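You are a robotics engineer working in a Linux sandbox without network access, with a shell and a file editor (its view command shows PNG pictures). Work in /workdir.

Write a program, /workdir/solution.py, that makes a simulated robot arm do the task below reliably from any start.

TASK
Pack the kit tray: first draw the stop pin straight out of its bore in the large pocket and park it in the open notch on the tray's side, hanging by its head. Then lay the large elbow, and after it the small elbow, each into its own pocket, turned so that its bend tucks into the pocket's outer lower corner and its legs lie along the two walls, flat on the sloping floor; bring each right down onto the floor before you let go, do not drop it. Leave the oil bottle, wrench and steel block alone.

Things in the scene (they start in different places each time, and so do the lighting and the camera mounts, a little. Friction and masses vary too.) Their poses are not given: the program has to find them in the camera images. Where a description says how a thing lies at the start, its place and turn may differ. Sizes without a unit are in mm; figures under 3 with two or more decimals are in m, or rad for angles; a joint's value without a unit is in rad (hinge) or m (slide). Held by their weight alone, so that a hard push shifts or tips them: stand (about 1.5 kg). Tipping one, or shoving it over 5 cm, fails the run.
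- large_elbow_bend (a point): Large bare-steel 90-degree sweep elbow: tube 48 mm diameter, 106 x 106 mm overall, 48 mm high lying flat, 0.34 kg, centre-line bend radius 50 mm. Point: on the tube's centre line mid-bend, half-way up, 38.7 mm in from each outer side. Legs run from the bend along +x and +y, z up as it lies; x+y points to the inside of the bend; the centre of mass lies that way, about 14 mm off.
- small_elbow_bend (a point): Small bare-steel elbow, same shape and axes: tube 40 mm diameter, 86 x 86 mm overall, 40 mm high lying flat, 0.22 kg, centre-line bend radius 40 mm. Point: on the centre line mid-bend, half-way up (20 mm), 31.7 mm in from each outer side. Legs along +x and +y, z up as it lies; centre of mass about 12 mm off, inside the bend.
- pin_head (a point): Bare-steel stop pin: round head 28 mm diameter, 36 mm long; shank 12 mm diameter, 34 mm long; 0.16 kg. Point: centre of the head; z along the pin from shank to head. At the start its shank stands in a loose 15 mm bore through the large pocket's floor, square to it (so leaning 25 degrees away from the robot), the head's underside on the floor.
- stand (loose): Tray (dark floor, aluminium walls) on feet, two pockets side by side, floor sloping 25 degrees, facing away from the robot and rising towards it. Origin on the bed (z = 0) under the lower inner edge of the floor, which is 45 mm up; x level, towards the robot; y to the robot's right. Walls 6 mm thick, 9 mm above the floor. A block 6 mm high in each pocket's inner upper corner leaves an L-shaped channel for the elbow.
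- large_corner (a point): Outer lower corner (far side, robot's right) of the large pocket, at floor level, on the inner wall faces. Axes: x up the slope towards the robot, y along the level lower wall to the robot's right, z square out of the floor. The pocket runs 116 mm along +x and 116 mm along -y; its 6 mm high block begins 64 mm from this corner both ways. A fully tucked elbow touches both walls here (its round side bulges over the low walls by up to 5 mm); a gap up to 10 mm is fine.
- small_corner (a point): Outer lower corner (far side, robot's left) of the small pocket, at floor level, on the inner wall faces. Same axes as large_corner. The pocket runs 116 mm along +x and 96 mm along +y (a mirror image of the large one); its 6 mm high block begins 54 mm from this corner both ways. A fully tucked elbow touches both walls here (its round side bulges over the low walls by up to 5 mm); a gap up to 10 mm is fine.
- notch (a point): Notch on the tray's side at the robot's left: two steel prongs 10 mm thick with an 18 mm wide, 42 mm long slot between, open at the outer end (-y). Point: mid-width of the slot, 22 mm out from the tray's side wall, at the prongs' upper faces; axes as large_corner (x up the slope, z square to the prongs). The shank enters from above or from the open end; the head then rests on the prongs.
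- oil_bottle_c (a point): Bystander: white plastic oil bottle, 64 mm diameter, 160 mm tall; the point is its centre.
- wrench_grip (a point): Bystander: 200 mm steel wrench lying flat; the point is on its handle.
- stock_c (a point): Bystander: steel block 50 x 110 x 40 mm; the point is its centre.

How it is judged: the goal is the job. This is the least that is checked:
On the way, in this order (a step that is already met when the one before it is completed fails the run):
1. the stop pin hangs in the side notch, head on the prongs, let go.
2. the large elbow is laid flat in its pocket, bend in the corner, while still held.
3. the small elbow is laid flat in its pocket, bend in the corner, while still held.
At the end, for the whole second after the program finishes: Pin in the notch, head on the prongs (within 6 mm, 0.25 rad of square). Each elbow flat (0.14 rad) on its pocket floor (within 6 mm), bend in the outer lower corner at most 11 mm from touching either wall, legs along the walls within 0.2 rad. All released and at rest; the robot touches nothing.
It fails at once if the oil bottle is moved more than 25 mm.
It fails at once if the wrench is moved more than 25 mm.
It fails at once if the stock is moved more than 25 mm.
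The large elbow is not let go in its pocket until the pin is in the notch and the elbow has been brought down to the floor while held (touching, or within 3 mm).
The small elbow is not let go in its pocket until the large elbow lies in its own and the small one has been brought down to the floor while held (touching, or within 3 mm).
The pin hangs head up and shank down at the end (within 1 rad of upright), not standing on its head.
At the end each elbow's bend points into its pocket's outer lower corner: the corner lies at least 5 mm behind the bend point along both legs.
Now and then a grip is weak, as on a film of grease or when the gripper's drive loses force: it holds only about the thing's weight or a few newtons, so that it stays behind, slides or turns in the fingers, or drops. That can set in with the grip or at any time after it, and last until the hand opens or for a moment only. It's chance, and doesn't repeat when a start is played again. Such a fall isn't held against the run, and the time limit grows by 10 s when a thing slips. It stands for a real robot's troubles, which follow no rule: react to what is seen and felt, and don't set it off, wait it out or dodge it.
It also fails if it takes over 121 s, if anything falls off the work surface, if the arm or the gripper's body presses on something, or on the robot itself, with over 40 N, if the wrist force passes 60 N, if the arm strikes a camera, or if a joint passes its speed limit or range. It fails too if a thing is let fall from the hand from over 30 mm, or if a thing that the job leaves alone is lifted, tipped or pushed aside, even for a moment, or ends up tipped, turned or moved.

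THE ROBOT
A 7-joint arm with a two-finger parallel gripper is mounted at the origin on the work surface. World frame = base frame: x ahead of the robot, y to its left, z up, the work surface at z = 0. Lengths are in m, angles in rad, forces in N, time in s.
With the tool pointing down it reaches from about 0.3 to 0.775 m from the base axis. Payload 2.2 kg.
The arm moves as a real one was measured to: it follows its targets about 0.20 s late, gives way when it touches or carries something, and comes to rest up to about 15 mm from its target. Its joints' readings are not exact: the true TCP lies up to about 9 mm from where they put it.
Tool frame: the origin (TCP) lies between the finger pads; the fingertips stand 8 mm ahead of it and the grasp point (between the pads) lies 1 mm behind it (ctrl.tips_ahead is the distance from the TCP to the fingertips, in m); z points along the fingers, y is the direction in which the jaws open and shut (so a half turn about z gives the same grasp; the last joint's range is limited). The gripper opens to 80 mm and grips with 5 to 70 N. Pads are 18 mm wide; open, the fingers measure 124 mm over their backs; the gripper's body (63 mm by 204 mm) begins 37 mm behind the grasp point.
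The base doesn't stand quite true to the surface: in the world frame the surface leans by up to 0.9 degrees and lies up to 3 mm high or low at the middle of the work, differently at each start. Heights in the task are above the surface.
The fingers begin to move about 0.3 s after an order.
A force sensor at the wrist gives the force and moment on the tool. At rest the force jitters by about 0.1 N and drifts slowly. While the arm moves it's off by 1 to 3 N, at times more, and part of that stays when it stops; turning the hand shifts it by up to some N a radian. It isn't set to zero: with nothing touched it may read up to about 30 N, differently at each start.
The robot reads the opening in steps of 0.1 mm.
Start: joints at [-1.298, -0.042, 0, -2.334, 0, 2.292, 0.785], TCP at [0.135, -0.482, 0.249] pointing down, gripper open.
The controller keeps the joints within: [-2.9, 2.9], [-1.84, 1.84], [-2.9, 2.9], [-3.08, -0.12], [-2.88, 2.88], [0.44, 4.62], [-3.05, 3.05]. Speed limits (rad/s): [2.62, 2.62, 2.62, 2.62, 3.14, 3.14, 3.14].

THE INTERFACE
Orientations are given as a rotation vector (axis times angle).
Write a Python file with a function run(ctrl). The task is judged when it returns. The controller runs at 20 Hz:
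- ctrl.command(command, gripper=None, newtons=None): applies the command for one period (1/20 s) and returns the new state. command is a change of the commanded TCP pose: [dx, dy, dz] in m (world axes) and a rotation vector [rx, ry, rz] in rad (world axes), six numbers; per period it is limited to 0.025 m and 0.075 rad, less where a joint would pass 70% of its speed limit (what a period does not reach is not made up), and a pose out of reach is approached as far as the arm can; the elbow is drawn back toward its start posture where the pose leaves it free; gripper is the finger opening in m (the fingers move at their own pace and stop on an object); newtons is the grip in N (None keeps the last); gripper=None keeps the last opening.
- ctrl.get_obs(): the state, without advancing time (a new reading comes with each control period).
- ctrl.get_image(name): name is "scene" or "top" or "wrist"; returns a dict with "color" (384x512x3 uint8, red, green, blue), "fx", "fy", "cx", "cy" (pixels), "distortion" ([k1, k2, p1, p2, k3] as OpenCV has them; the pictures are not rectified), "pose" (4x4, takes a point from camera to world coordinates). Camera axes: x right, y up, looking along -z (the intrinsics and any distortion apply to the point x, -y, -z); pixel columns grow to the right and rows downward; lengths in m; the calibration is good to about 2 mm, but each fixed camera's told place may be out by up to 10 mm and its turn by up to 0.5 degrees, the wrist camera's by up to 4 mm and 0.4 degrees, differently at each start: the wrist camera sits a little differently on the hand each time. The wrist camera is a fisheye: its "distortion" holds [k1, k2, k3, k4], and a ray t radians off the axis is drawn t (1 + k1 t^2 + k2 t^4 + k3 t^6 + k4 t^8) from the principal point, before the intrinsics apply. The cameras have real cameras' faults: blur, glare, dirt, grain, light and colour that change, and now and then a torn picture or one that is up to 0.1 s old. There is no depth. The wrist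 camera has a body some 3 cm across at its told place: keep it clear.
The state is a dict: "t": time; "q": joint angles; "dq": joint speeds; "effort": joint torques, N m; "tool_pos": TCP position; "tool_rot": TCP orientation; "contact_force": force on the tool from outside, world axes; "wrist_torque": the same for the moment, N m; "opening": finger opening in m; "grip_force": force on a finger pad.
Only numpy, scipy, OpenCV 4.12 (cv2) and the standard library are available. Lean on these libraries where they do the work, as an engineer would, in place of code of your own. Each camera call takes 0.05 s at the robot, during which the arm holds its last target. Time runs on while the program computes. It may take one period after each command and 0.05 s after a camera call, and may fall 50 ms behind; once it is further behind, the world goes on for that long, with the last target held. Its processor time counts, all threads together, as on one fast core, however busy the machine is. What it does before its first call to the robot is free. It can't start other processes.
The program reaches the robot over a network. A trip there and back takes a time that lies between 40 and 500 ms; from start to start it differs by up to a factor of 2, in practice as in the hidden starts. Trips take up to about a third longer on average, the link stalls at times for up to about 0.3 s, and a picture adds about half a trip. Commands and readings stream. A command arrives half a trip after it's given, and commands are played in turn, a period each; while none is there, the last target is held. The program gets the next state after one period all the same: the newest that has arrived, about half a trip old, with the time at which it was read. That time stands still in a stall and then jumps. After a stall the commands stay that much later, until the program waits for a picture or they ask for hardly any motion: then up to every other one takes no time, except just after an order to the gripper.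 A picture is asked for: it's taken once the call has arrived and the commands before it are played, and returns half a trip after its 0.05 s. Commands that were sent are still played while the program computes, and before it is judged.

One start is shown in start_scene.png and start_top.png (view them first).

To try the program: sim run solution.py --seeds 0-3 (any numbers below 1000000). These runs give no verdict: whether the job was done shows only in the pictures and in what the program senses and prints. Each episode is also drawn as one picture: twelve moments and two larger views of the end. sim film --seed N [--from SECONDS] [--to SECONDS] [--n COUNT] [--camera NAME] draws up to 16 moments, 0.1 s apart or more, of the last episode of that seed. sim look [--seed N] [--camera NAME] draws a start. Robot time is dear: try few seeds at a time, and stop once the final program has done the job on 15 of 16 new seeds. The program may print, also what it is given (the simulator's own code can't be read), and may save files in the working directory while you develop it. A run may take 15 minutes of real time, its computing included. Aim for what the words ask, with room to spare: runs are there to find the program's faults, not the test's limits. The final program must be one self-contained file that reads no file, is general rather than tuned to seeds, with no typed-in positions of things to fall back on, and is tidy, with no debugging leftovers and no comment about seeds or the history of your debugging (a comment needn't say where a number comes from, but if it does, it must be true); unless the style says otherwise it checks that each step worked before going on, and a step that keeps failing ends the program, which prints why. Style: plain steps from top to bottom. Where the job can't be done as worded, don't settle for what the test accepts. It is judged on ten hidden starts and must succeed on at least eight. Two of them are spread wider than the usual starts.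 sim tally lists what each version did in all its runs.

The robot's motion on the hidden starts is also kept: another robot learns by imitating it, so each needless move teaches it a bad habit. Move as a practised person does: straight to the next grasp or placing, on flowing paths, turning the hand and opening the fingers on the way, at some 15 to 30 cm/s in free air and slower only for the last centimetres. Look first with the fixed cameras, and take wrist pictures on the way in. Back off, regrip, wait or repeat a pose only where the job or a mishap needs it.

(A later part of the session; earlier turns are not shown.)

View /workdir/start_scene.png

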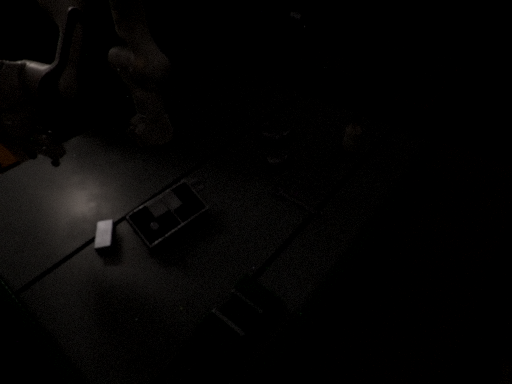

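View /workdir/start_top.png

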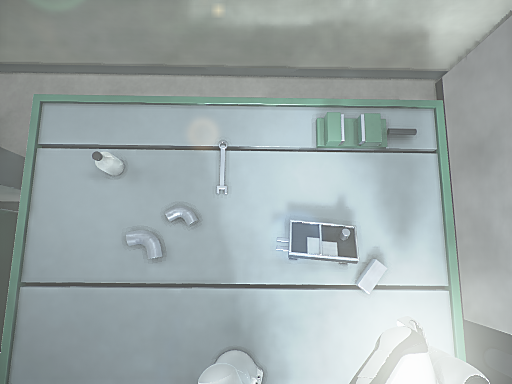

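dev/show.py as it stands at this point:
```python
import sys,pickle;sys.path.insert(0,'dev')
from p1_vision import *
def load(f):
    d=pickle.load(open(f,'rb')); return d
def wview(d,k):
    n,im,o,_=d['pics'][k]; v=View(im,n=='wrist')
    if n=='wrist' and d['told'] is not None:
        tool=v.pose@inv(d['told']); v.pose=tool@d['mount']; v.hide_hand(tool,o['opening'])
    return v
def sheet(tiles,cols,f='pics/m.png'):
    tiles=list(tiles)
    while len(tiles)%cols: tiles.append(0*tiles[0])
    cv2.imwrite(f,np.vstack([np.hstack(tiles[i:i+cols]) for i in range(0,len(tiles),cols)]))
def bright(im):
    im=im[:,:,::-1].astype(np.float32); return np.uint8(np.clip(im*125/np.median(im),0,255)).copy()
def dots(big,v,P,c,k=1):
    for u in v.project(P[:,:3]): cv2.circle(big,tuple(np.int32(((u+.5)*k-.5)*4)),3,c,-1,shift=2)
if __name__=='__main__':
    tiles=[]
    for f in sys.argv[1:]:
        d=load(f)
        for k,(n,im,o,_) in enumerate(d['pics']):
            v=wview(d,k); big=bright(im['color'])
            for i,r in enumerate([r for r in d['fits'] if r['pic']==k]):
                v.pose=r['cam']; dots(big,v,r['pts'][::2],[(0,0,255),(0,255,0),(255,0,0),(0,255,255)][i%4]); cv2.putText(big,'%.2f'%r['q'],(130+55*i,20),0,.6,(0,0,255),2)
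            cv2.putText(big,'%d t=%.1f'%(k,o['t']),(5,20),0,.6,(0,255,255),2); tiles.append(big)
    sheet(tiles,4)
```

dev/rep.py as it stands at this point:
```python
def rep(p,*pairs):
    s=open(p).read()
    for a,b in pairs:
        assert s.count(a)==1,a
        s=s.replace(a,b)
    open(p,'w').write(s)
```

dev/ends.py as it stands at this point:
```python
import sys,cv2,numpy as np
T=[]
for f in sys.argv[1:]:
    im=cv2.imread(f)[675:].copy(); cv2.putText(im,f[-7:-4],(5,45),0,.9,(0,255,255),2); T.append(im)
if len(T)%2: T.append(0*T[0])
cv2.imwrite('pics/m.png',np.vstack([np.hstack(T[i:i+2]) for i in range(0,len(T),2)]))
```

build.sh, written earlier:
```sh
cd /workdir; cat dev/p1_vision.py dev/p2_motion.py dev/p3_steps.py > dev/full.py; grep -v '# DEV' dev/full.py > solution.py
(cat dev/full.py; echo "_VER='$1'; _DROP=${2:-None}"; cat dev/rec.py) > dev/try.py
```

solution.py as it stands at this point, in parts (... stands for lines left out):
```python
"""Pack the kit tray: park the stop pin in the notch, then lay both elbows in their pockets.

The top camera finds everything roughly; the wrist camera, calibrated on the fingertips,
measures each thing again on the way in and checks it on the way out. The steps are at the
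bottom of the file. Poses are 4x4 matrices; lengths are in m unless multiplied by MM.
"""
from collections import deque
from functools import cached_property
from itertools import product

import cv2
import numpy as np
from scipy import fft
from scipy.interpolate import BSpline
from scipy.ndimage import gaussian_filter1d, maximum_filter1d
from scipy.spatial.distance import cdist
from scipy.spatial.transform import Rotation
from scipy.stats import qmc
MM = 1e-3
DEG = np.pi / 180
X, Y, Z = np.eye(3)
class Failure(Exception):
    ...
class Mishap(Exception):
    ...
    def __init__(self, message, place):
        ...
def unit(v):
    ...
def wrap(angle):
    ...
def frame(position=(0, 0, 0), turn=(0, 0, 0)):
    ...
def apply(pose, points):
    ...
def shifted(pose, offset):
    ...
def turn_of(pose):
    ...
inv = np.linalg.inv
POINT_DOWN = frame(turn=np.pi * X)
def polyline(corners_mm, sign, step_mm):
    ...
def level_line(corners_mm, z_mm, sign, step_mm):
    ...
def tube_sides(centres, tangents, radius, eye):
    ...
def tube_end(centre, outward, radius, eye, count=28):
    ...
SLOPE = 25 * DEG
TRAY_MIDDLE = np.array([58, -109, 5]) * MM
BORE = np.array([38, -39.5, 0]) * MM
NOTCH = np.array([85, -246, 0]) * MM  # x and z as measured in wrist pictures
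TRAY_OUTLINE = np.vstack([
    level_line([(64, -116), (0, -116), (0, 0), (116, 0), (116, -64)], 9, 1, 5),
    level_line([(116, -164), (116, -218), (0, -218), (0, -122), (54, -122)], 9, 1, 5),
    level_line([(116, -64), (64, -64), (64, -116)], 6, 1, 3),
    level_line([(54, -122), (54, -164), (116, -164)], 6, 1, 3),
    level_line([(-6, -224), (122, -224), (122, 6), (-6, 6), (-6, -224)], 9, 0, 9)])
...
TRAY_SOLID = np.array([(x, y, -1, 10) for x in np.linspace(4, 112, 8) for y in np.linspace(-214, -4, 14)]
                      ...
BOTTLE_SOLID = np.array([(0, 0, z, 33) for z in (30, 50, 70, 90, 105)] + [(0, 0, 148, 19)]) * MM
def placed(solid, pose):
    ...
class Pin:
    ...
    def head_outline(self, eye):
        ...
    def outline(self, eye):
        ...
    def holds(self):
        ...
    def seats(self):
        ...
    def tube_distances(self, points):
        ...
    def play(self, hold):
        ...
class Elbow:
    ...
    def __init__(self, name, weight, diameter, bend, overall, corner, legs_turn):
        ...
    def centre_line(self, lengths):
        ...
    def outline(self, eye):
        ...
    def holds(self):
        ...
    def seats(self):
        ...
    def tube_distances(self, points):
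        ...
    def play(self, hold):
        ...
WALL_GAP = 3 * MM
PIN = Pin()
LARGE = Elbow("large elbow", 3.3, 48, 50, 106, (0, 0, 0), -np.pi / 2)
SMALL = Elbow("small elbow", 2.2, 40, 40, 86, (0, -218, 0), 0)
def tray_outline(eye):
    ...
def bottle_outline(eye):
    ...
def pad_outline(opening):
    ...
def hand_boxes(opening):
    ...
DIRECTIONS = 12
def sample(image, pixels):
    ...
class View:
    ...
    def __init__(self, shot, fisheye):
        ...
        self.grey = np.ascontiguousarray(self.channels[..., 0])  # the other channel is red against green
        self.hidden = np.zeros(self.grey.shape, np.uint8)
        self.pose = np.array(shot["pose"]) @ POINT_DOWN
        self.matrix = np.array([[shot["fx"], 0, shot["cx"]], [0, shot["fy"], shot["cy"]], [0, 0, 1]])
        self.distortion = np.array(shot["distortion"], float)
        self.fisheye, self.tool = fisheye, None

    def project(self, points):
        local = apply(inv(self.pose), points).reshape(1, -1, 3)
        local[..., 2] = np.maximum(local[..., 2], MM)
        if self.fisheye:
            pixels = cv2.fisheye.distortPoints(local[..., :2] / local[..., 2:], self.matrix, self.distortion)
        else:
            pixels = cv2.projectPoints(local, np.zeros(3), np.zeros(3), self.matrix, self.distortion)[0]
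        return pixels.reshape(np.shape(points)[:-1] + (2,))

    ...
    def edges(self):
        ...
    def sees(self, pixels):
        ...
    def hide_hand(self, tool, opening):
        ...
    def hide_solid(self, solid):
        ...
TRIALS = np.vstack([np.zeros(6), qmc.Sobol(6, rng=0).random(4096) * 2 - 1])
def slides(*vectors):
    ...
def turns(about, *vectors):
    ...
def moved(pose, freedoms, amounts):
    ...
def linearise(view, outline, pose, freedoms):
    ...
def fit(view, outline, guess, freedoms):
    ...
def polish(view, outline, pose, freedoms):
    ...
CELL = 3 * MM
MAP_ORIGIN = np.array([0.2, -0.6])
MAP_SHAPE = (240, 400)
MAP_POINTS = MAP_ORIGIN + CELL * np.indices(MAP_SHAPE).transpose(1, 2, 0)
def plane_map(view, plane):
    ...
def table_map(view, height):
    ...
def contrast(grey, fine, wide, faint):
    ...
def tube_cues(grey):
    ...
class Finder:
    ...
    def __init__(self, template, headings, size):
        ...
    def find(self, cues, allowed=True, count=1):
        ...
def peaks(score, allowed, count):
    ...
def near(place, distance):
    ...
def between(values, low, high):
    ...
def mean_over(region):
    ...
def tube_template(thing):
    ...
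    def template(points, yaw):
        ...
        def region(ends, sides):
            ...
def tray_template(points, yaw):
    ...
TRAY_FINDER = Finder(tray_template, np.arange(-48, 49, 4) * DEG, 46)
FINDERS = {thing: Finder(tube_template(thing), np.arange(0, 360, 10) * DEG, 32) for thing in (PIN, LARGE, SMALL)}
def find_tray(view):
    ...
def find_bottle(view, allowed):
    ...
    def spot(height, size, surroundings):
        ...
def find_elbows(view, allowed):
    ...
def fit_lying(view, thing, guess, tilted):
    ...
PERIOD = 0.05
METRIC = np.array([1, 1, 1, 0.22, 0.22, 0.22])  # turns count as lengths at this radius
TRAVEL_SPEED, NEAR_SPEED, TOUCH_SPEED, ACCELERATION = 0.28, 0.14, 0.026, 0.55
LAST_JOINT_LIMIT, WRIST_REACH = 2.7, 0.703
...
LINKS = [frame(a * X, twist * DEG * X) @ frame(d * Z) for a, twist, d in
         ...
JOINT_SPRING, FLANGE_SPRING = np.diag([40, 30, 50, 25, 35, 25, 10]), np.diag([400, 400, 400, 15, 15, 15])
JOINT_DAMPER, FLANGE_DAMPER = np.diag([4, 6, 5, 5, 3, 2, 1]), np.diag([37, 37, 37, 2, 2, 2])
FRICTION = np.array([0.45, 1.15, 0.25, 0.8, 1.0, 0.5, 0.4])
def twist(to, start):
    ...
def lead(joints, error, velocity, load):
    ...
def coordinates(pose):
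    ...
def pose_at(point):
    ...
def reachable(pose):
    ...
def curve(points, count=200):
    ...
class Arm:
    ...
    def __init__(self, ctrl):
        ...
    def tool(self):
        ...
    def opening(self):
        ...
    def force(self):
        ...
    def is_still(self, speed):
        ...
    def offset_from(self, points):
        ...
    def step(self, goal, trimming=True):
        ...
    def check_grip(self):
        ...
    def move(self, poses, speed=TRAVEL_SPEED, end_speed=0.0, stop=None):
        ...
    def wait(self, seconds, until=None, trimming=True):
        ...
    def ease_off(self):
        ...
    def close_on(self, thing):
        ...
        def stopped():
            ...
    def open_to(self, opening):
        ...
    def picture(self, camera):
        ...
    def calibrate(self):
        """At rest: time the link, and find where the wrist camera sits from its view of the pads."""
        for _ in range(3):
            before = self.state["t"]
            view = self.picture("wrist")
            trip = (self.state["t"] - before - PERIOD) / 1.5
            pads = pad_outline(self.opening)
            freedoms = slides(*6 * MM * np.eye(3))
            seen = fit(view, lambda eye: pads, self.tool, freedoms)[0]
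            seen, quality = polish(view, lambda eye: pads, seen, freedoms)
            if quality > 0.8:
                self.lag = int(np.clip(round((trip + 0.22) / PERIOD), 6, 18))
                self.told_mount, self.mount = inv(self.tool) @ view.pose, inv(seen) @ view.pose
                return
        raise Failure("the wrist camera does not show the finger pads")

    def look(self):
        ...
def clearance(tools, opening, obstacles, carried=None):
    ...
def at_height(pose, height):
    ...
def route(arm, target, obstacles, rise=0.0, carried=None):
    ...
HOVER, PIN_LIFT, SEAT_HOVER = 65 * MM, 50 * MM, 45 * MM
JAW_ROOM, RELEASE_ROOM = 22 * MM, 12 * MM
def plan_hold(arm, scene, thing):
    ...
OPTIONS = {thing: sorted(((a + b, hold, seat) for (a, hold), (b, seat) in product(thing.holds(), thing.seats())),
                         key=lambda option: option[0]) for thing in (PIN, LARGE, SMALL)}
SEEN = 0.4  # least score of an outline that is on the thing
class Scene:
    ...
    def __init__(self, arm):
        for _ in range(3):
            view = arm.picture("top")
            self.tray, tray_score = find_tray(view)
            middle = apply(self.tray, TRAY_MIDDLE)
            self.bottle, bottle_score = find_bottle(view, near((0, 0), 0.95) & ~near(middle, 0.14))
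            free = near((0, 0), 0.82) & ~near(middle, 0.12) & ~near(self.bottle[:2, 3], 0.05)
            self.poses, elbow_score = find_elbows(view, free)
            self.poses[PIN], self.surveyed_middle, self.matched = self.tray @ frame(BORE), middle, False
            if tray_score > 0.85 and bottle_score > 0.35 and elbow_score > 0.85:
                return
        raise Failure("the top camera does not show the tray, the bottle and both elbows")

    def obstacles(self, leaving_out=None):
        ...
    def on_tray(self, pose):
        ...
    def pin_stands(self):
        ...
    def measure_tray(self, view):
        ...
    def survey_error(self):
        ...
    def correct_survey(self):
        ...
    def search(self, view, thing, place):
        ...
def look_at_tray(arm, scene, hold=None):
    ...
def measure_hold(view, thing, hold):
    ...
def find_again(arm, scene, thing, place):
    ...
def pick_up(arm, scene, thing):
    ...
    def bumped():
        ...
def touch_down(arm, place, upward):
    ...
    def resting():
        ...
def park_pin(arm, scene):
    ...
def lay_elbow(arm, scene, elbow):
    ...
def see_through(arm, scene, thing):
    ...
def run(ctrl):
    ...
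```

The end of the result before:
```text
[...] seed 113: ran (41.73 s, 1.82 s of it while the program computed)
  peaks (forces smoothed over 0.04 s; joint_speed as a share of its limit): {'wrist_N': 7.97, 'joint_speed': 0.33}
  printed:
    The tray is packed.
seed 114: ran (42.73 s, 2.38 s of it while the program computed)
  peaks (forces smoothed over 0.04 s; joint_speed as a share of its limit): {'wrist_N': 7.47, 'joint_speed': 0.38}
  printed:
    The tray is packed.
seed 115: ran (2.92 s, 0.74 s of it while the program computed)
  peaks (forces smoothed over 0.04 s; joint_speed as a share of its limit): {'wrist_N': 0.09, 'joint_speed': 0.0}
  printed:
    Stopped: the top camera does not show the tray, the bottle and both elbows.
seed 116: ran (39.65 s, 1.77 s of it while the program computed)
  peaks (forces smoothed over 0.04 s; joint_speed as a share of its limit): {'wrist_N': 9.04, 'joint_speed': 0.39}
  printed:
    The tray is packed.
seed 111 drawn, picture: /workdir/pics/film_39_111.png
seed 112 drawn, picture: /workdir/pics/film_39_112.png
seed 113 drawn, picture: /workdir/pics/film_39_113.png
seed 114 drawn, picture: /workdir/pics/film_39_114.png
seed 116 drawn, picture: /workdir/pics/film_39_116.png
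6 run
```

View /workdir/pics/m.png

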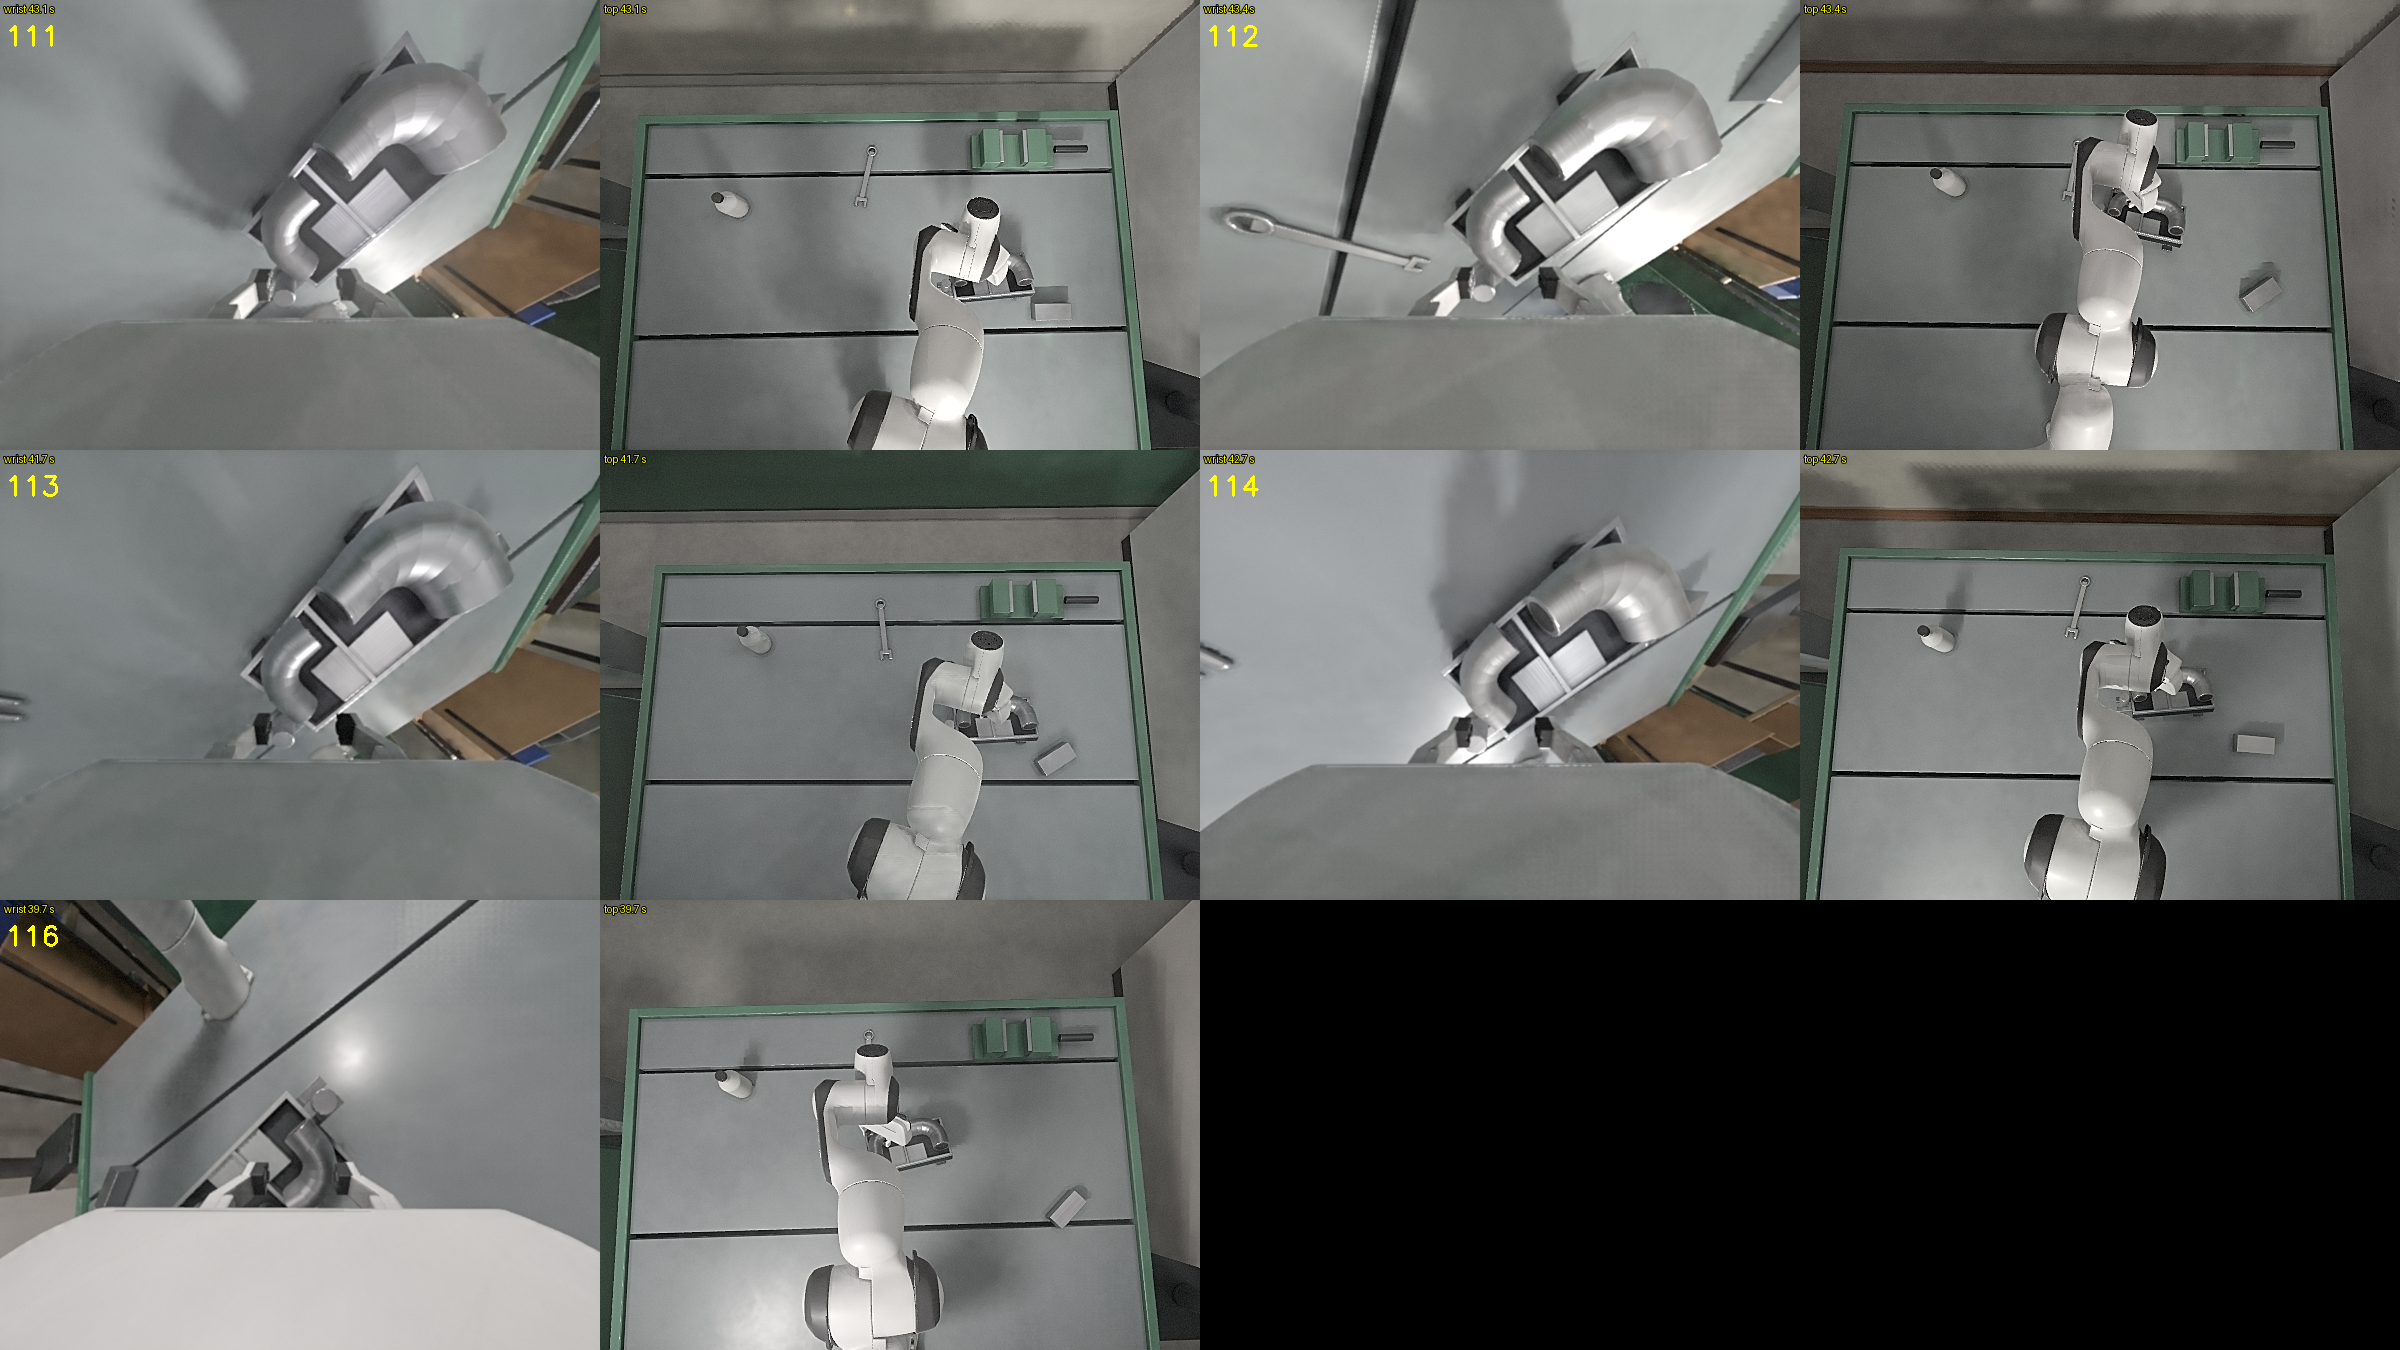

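```bash
cd /workdir && sim run dev/try.py --seeds 115 | tee /tmp/o.txt; python3 dev/show.py data/rf_$(grep -oP 'key \K\d+' /tmp/o.txt).pkl; cat dev/t6.py
```

View /workdir/pics/m.png

```text
seed 115: ran (36.13 s, 1.78 s of it while the program computed)
  peaks (forces smoothed over 0.04 s; joint_speed as a share of its limit): {'wrist_N': 6.42, 'joint_speed': 0.36}
  printed:
    survey 1.53 0.45 0.83
    survey 1.55 0.46 0.88
      tray 0.95 [-8.7 10.1  6. ] [ 1.2  0.5 -1.4]
    stop pin 0.72 [ 0.4  0.2 -0.2] hold [ 0.  0. 25.] [ 0.  0. -1.]
      grasp t=6.5 27.3 [1.7 0.2 1.3]
      tray 0.95 [ 2.  -1.9  4.2] [-0.3  0.3  0.4]
      held 0.59 0.58 [ 2.6 -0.4  0.6  0.  -0.   0. ] [ 3.6  0.  -1.1  0.   0.3  0. ]
      down t=10.5 True [1.2 0.9 0.7] [-0.2  0.3  0.2] 3.6 N
      tray 0.95 [ 0.2 -0.1  0.1] [-0.1  0.2 -0. ]
    parked 0.58 [-3.1  4.  -0. ]
    large elbow 0.58 [ 3.8  4.  -3.3] hold [-0.  0.  0.] [-0. -0. -1.]
      grasp t=16.3 48.3 [-0.5  0.3  0.9]
      tray 0.99 [-1.1  2.3 -3.7] [ 0.  -0.4 -0.1]
      held 0.73 0.74 [-1.4  1.2  2.3 -0.   0.  -2.1] [-0.2 -0.7  0.1  9.7 -4.9  0.3]
      down t=21.1 True [ 2.5  0.9 -2.1] [ 0.1  0.2 -0. ] 3.1 N
      tucked [-0.4 -4.5  2.2]
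      tray 0.97 [-0.1  1.1 -0.3] [ 0.3 -0.2  0. ]
    laid 0.71 [ 0.4 -5.4 -0.1] [ 0.  -0.   3.1]
    small elbow 0.54 [ 0.4 -0.5 -1.4] hold [-0.  0.  0.] [ 0.  0. -1.]
      grasp t=28.5 41.3 [-0.1  1.1  1.2]
      tray 0.97 [ 1.4 -1.5  2.5] [-0.6 -0.6 -0.3]
      held 0.63 0.59 [ 1.3 -1.7  0.6  0.   0.   3. ] [ 1.1 -1.7 -0.3  1.  -0.1  2.8]
      down t=32.1 True [ 2.3 -1.7 -0.6] [-0.1  0.   0.1] 3.3 N
      tucked [-4.  -1.9  0.7]
      tray 0.98 [-0.7  1.2  0.1] [0.7 0.3 0.2]
    laid 0.64 [-3.8 -1.2 -0.1] [-0.  -0.  -2.6]
    The tray is packed.
    key 14800
seed 115 drawn, picture: /workdir/pics/film_40_115.png
1 run
import sys,pickle,time;sys.path.insert(0,'dev')
from p1_vision import *
cv2.setNumThreads(1); np.set_printoptions(precision=3,suppress=True,linewidth=200)
base=pickle.load(open('data/c0_0.pkl','rb'))['top'][0];tiles=[]
for s in range(40):
    im=cv2.imread(f'data/look/top_{s}.png'); v=View(dict(base,color=im),False); t=time.time()
    T,st=find_tray(v); ok=~near(apply(T,TRAY_MIDDLE),.14)&near((0,0),.92)
    E,se=find_elbows(v,~near(apply(T,TRAY_MIDDLE),.12)&near((0,0),.82))
    B,q=find_bottle(v,ok); print(s,B[:2,3],'%.2f t%.2f e%.2f'%(q,st,se),end=' | ')
    u=v.project(apply(B,bottle_outline(apply(inv(B),v.pose[:3,3]))[:,:3]));big=cv2.resize(im,None,fx=4,fy=4,interpolation=cv2.INTER_CUBIC)
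    for p in u: cv2.circle(big,np.int32(p*4+2),1,(0,0,255),-1)
    tiles.append(cv2.getRectSubPix(big,(200,200),tuple(map(float,u.mean(0)*4))))
cv2.imwrite('pics/m2.png',np.vstack([np.hstack(tiles[i*8:i*8+8]) for i in range(5)]))
```

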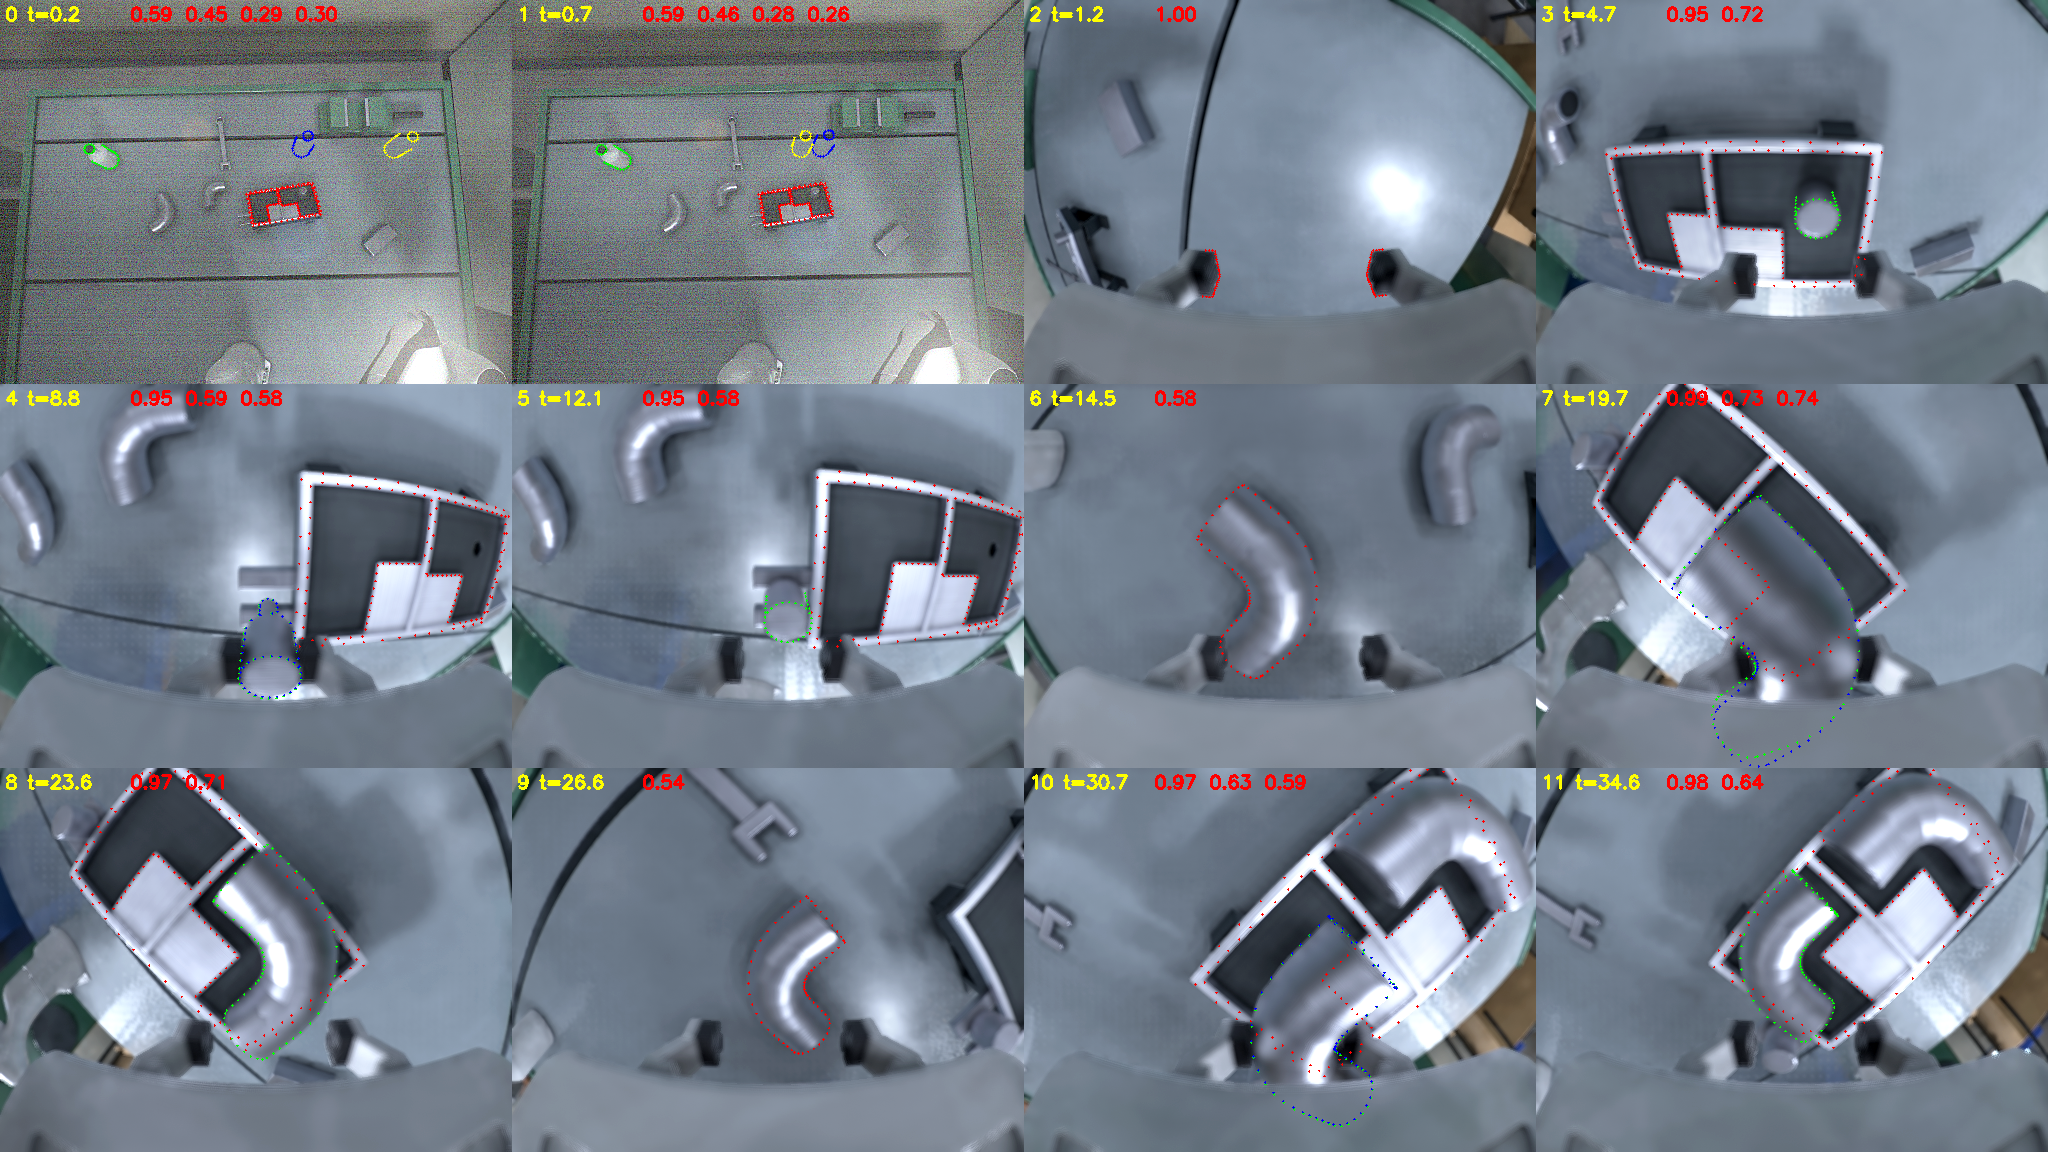

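```bash
cd /workdir && cp solution.py dev/solution_f.py && python3 - <<'E'
import sys;sys.path.insert(0,'dev')
from rep import rep
rep('dev/p1_vision.py',("    def project(self, points):\n","""    def average(self, views):
        \"\"\"Replace the picture by the mean of these pictures of the same still scene, which has less grain.\"\"\"
        self.channels = np.mean([view.channels for view in views], axis=0)
        self.grey = np.ascontiguousarray(self.channels[..., 0])

    def project(self, points):
"""))
rep('dev/p3_steps.py',("""        for _ in range(3):
            view = arm.picture("top")
""","""        views = []
        for _ in range(6):
            view = arm.picture("top")
            views.append(copy(view))
            view.average(views)
"""))
rep('dev/p1_vision.py',("from functools","from copy import copy\nfrom functools"))
E
sh dev/build.sh g; python3 -m pyflakes solution.py; diff dev/solution_f.py solution.py; python3 - <<'E'
import sys,glob,pickle;sys.path.insert(0,'dev')
from full import *
np.set_printoptions(precision=3,suppress=True)
class A:
    def __init__(s,ims): s.ims=list(ims)
    def picture(s,n): return View(s.ims.pop(0),False)
d=pickle.load(open('data/rf_14800.pkl','rb')); ims=[p[1] for p in d['pics'][:2]]
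s=Scene(A(ims)); print([s.poses[e][:2,3] for e in (LARGE,SMALL)])
# the same start with extra grain, as a harder case
r=np.random.default_rng(0); m=np.mean([i['color'] for i in ims],0); print('grain',np.std(ims[0]['color']-m)*2**.5)
for sd in (15,25):
    try: s=Scene(A(dict(ims[0],color=np.uint8(np.clip(m+r.normal(0,sd,m.shape),0,255))) for _ in range(6))); print(sd,[s.poses[e][:2,3] for e in (LARGE,SMALL)],s.bottle[:2,3])
    except Failure as e: print(sd,e)
E
```

```text
7a8
> from copy import copy
282a284,288
>     def average(self, views):
>         """Replace the picture by the mean of these pictures of the same still scene, which has less grain."""
>         self.channels = np.mean([view.channels for view in views], axis=0)
>         self.grey = np.ascontiguousarray(self.channels[..., 0])
> 
882c888,889
<         for _ in range(3):
---
>         views = []
>         for _ in range(6):
883a891,892
>             views.append(copy(view))
>             view.average(views)
survey 1.53 0.45 0.83
survey 1.57 0.50 0.96
[array([0.497, 0.258]), array([0.581, 0.108])]
grain 18.48019177445898
survey 1.54 0.44 0.78
survey 1.56 0.47 0.84
survey 1.56 0.47 0.88
15 [array([0.497, 0.258]), array([0.581, 0.108])] [0.702 0.47 ]
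survey 1.49 0.36 0.68
survey 1.54 0.40 0.74
survey 1.54 0.42 0.77
survey 1.56 0.44 0.77
survey 1.56 0.45 0.79
survey 1.56 0.46 0.81
25 the top camera does not show the tray, the bottle and both elbows
```

```bash
cd /workdir && sim run solution.py --seeds 115,117,118 | tee /tmp/o.txt; python3 dev/ends.py $(grep -o '/workdir/pics/film[^ ]*png' /tmp/o.txt); sim tally; grep -nE "DEV|seed|open\(|pickle" solution.py
```

View /workdir/pics/m.png

```text
seed 115: ran (42.56 s, 2.68 s of it while the program computed)
  peaks (forces smoothed over 0.04 s; joint_speed as a share of its limit): {'wrist_N': 12.2, 'joint_speed': 0.36}
  printed:
    29.8 s: the small elbow slipped from the fingers
    The tray is packed.
seed 117: ran (39.59 s, 1.69 s of it while the program computed)
  peaks (forces smoothed over 0.04 s; joint_speed as a share of its limit): {'wrist_N': 8.31, 'joint_speed': 0.27}
  printed:
    The tray is packed.
seed 118: ran (40.49 s, 1.57 s of it while the program computed)
  peaks (forces smoothed over 0.04 s; joint_speed as a share of its limit): {'wrist_N': 8.09, 'joint_speed': 0.32}
  printed:
    The tray is packed.
seed 115 drawn, picture: /workdir/pics/film_43_115.png
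seed 117 drawn, picture: /workdir/pics/film_43_117.png
seed 118 drawn, picture: /workdir/pics/film_43_118.png
3 run
version 1, dev/cap0.py: 2 runs, on seeds 0-1; peak wrist force 0 N, highest fall 0 mm, largest shift of a thing to be left alone 0 mm
version 2, dev/ex1.py: 1 runs, on seeds 0; peak wrist force 1 N, highest fall 0 mm, largest shift of a thing to be left alone 0 mm
version 3, dev/try.py: 2 runs, on seeds 0-1; peak wrist force 10 N, highest fall 0 mm, largest shift of a thing to be left alone 0 mm
version 4, dev/try.py: 8 runs, on seeds 2-9; peak wrist force 20 N, highest fall 1 mm, largest shift of a thing to be left alone 0 mm
version 5, dev/try.py: 4 runs, on seeds 0,8,10,26; peak wrist force 9 N, highest fall 0 mm, largest shift of a thing to be left alone 0 mm
version 6, dev/try.py: 3 runs, on seeds 4,6,9; peak wrist force 15 N, highest fall 86 mm, largest shift of a thing to be left alone 0 mm
version 7, dev/try.py: 2 runs, on seeds 6,9; peak wrist force 30 N, highest fall 50 mm, largest shift of a thing to be left alone 0 mm
version 8, solution.py: 16 runs, on seeds 101-116; peak wrist force 9 N, highest fall 0 mm, largest shift of a thing to be left alone 0 mm
version 9, dev/try.py: 2 runs, on seeds 102,115; peak wrist force 9 N, highest fall 0 mm, largest shift of a thing to be left alone 0 mm
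version 10, solution.py as it stands: 3 runs, on seeds 115,117-118; peak wrist force 12 N, highest fall 0 mm, largest shift of a thing to be left alone 0 mm
```

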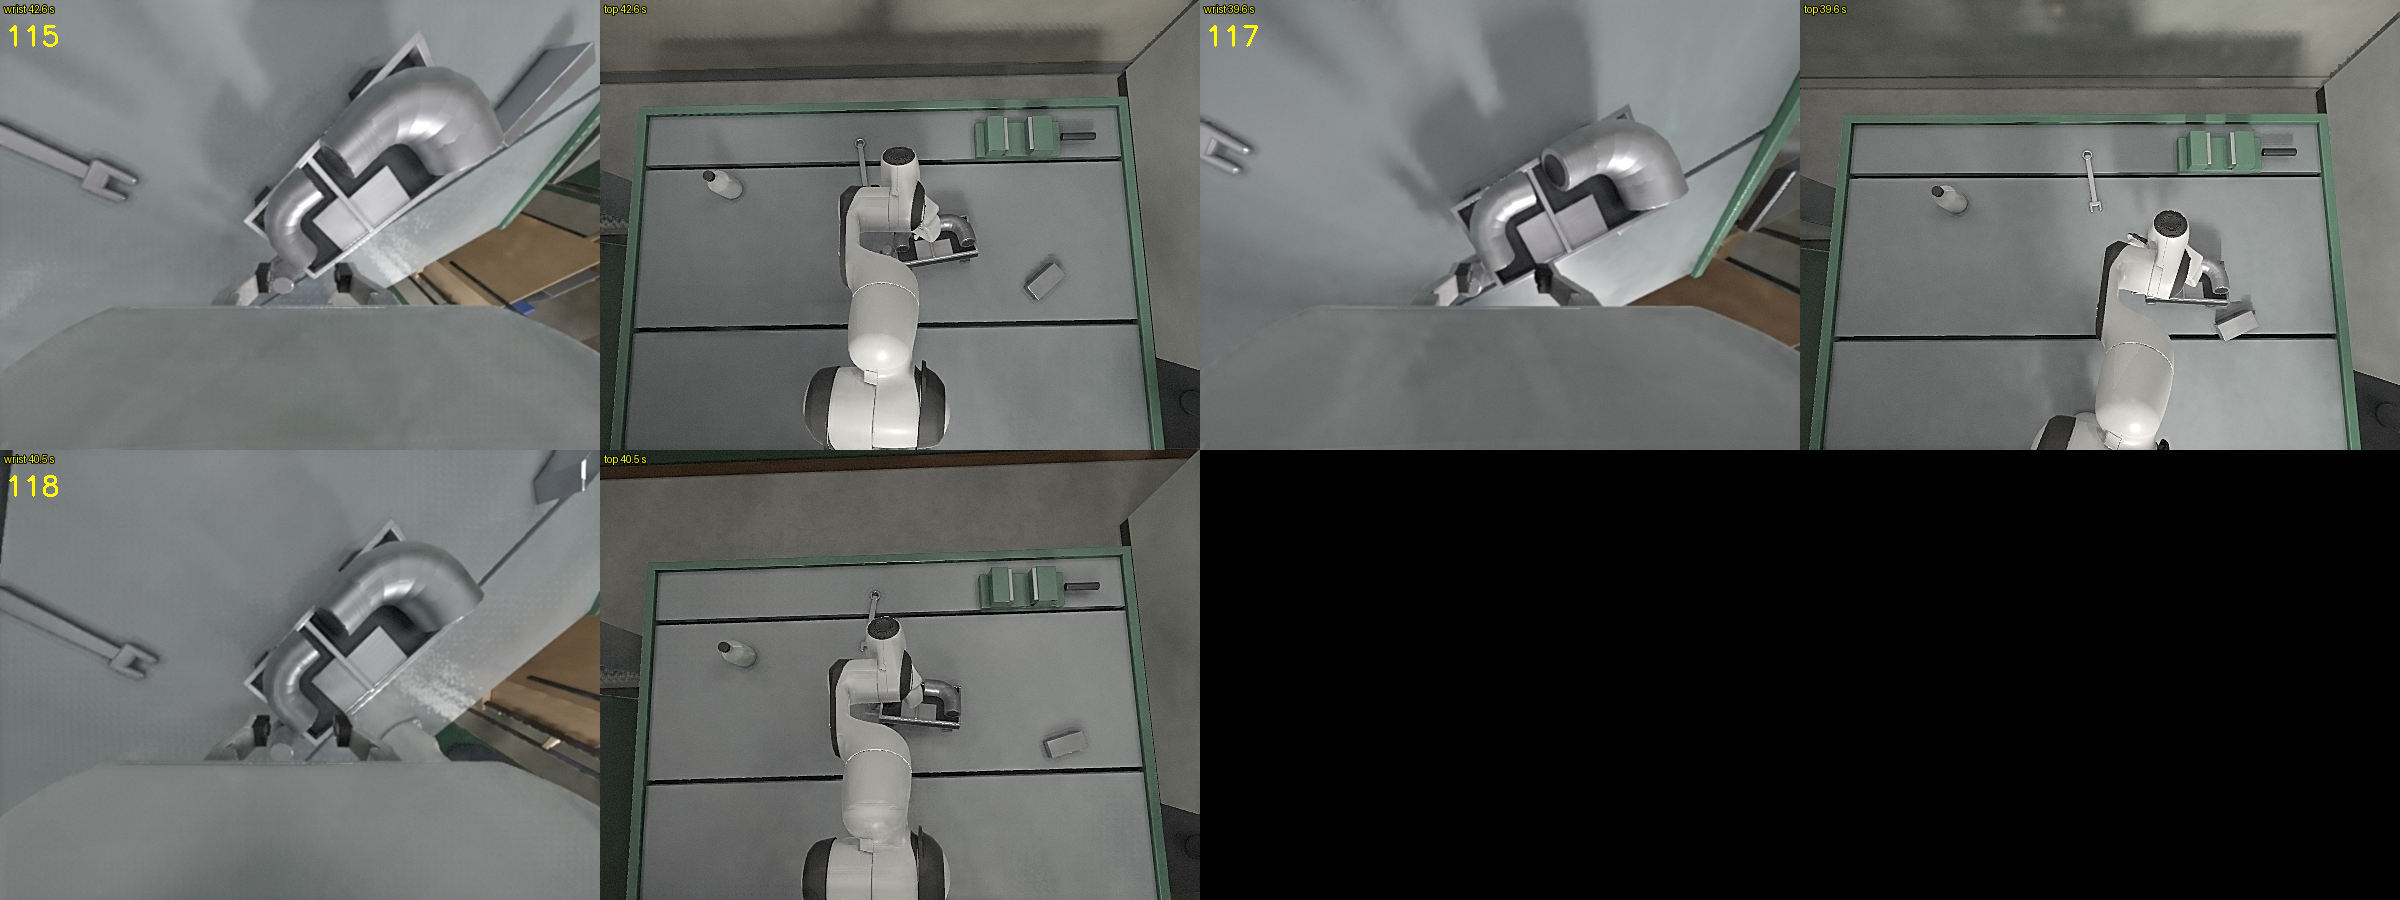

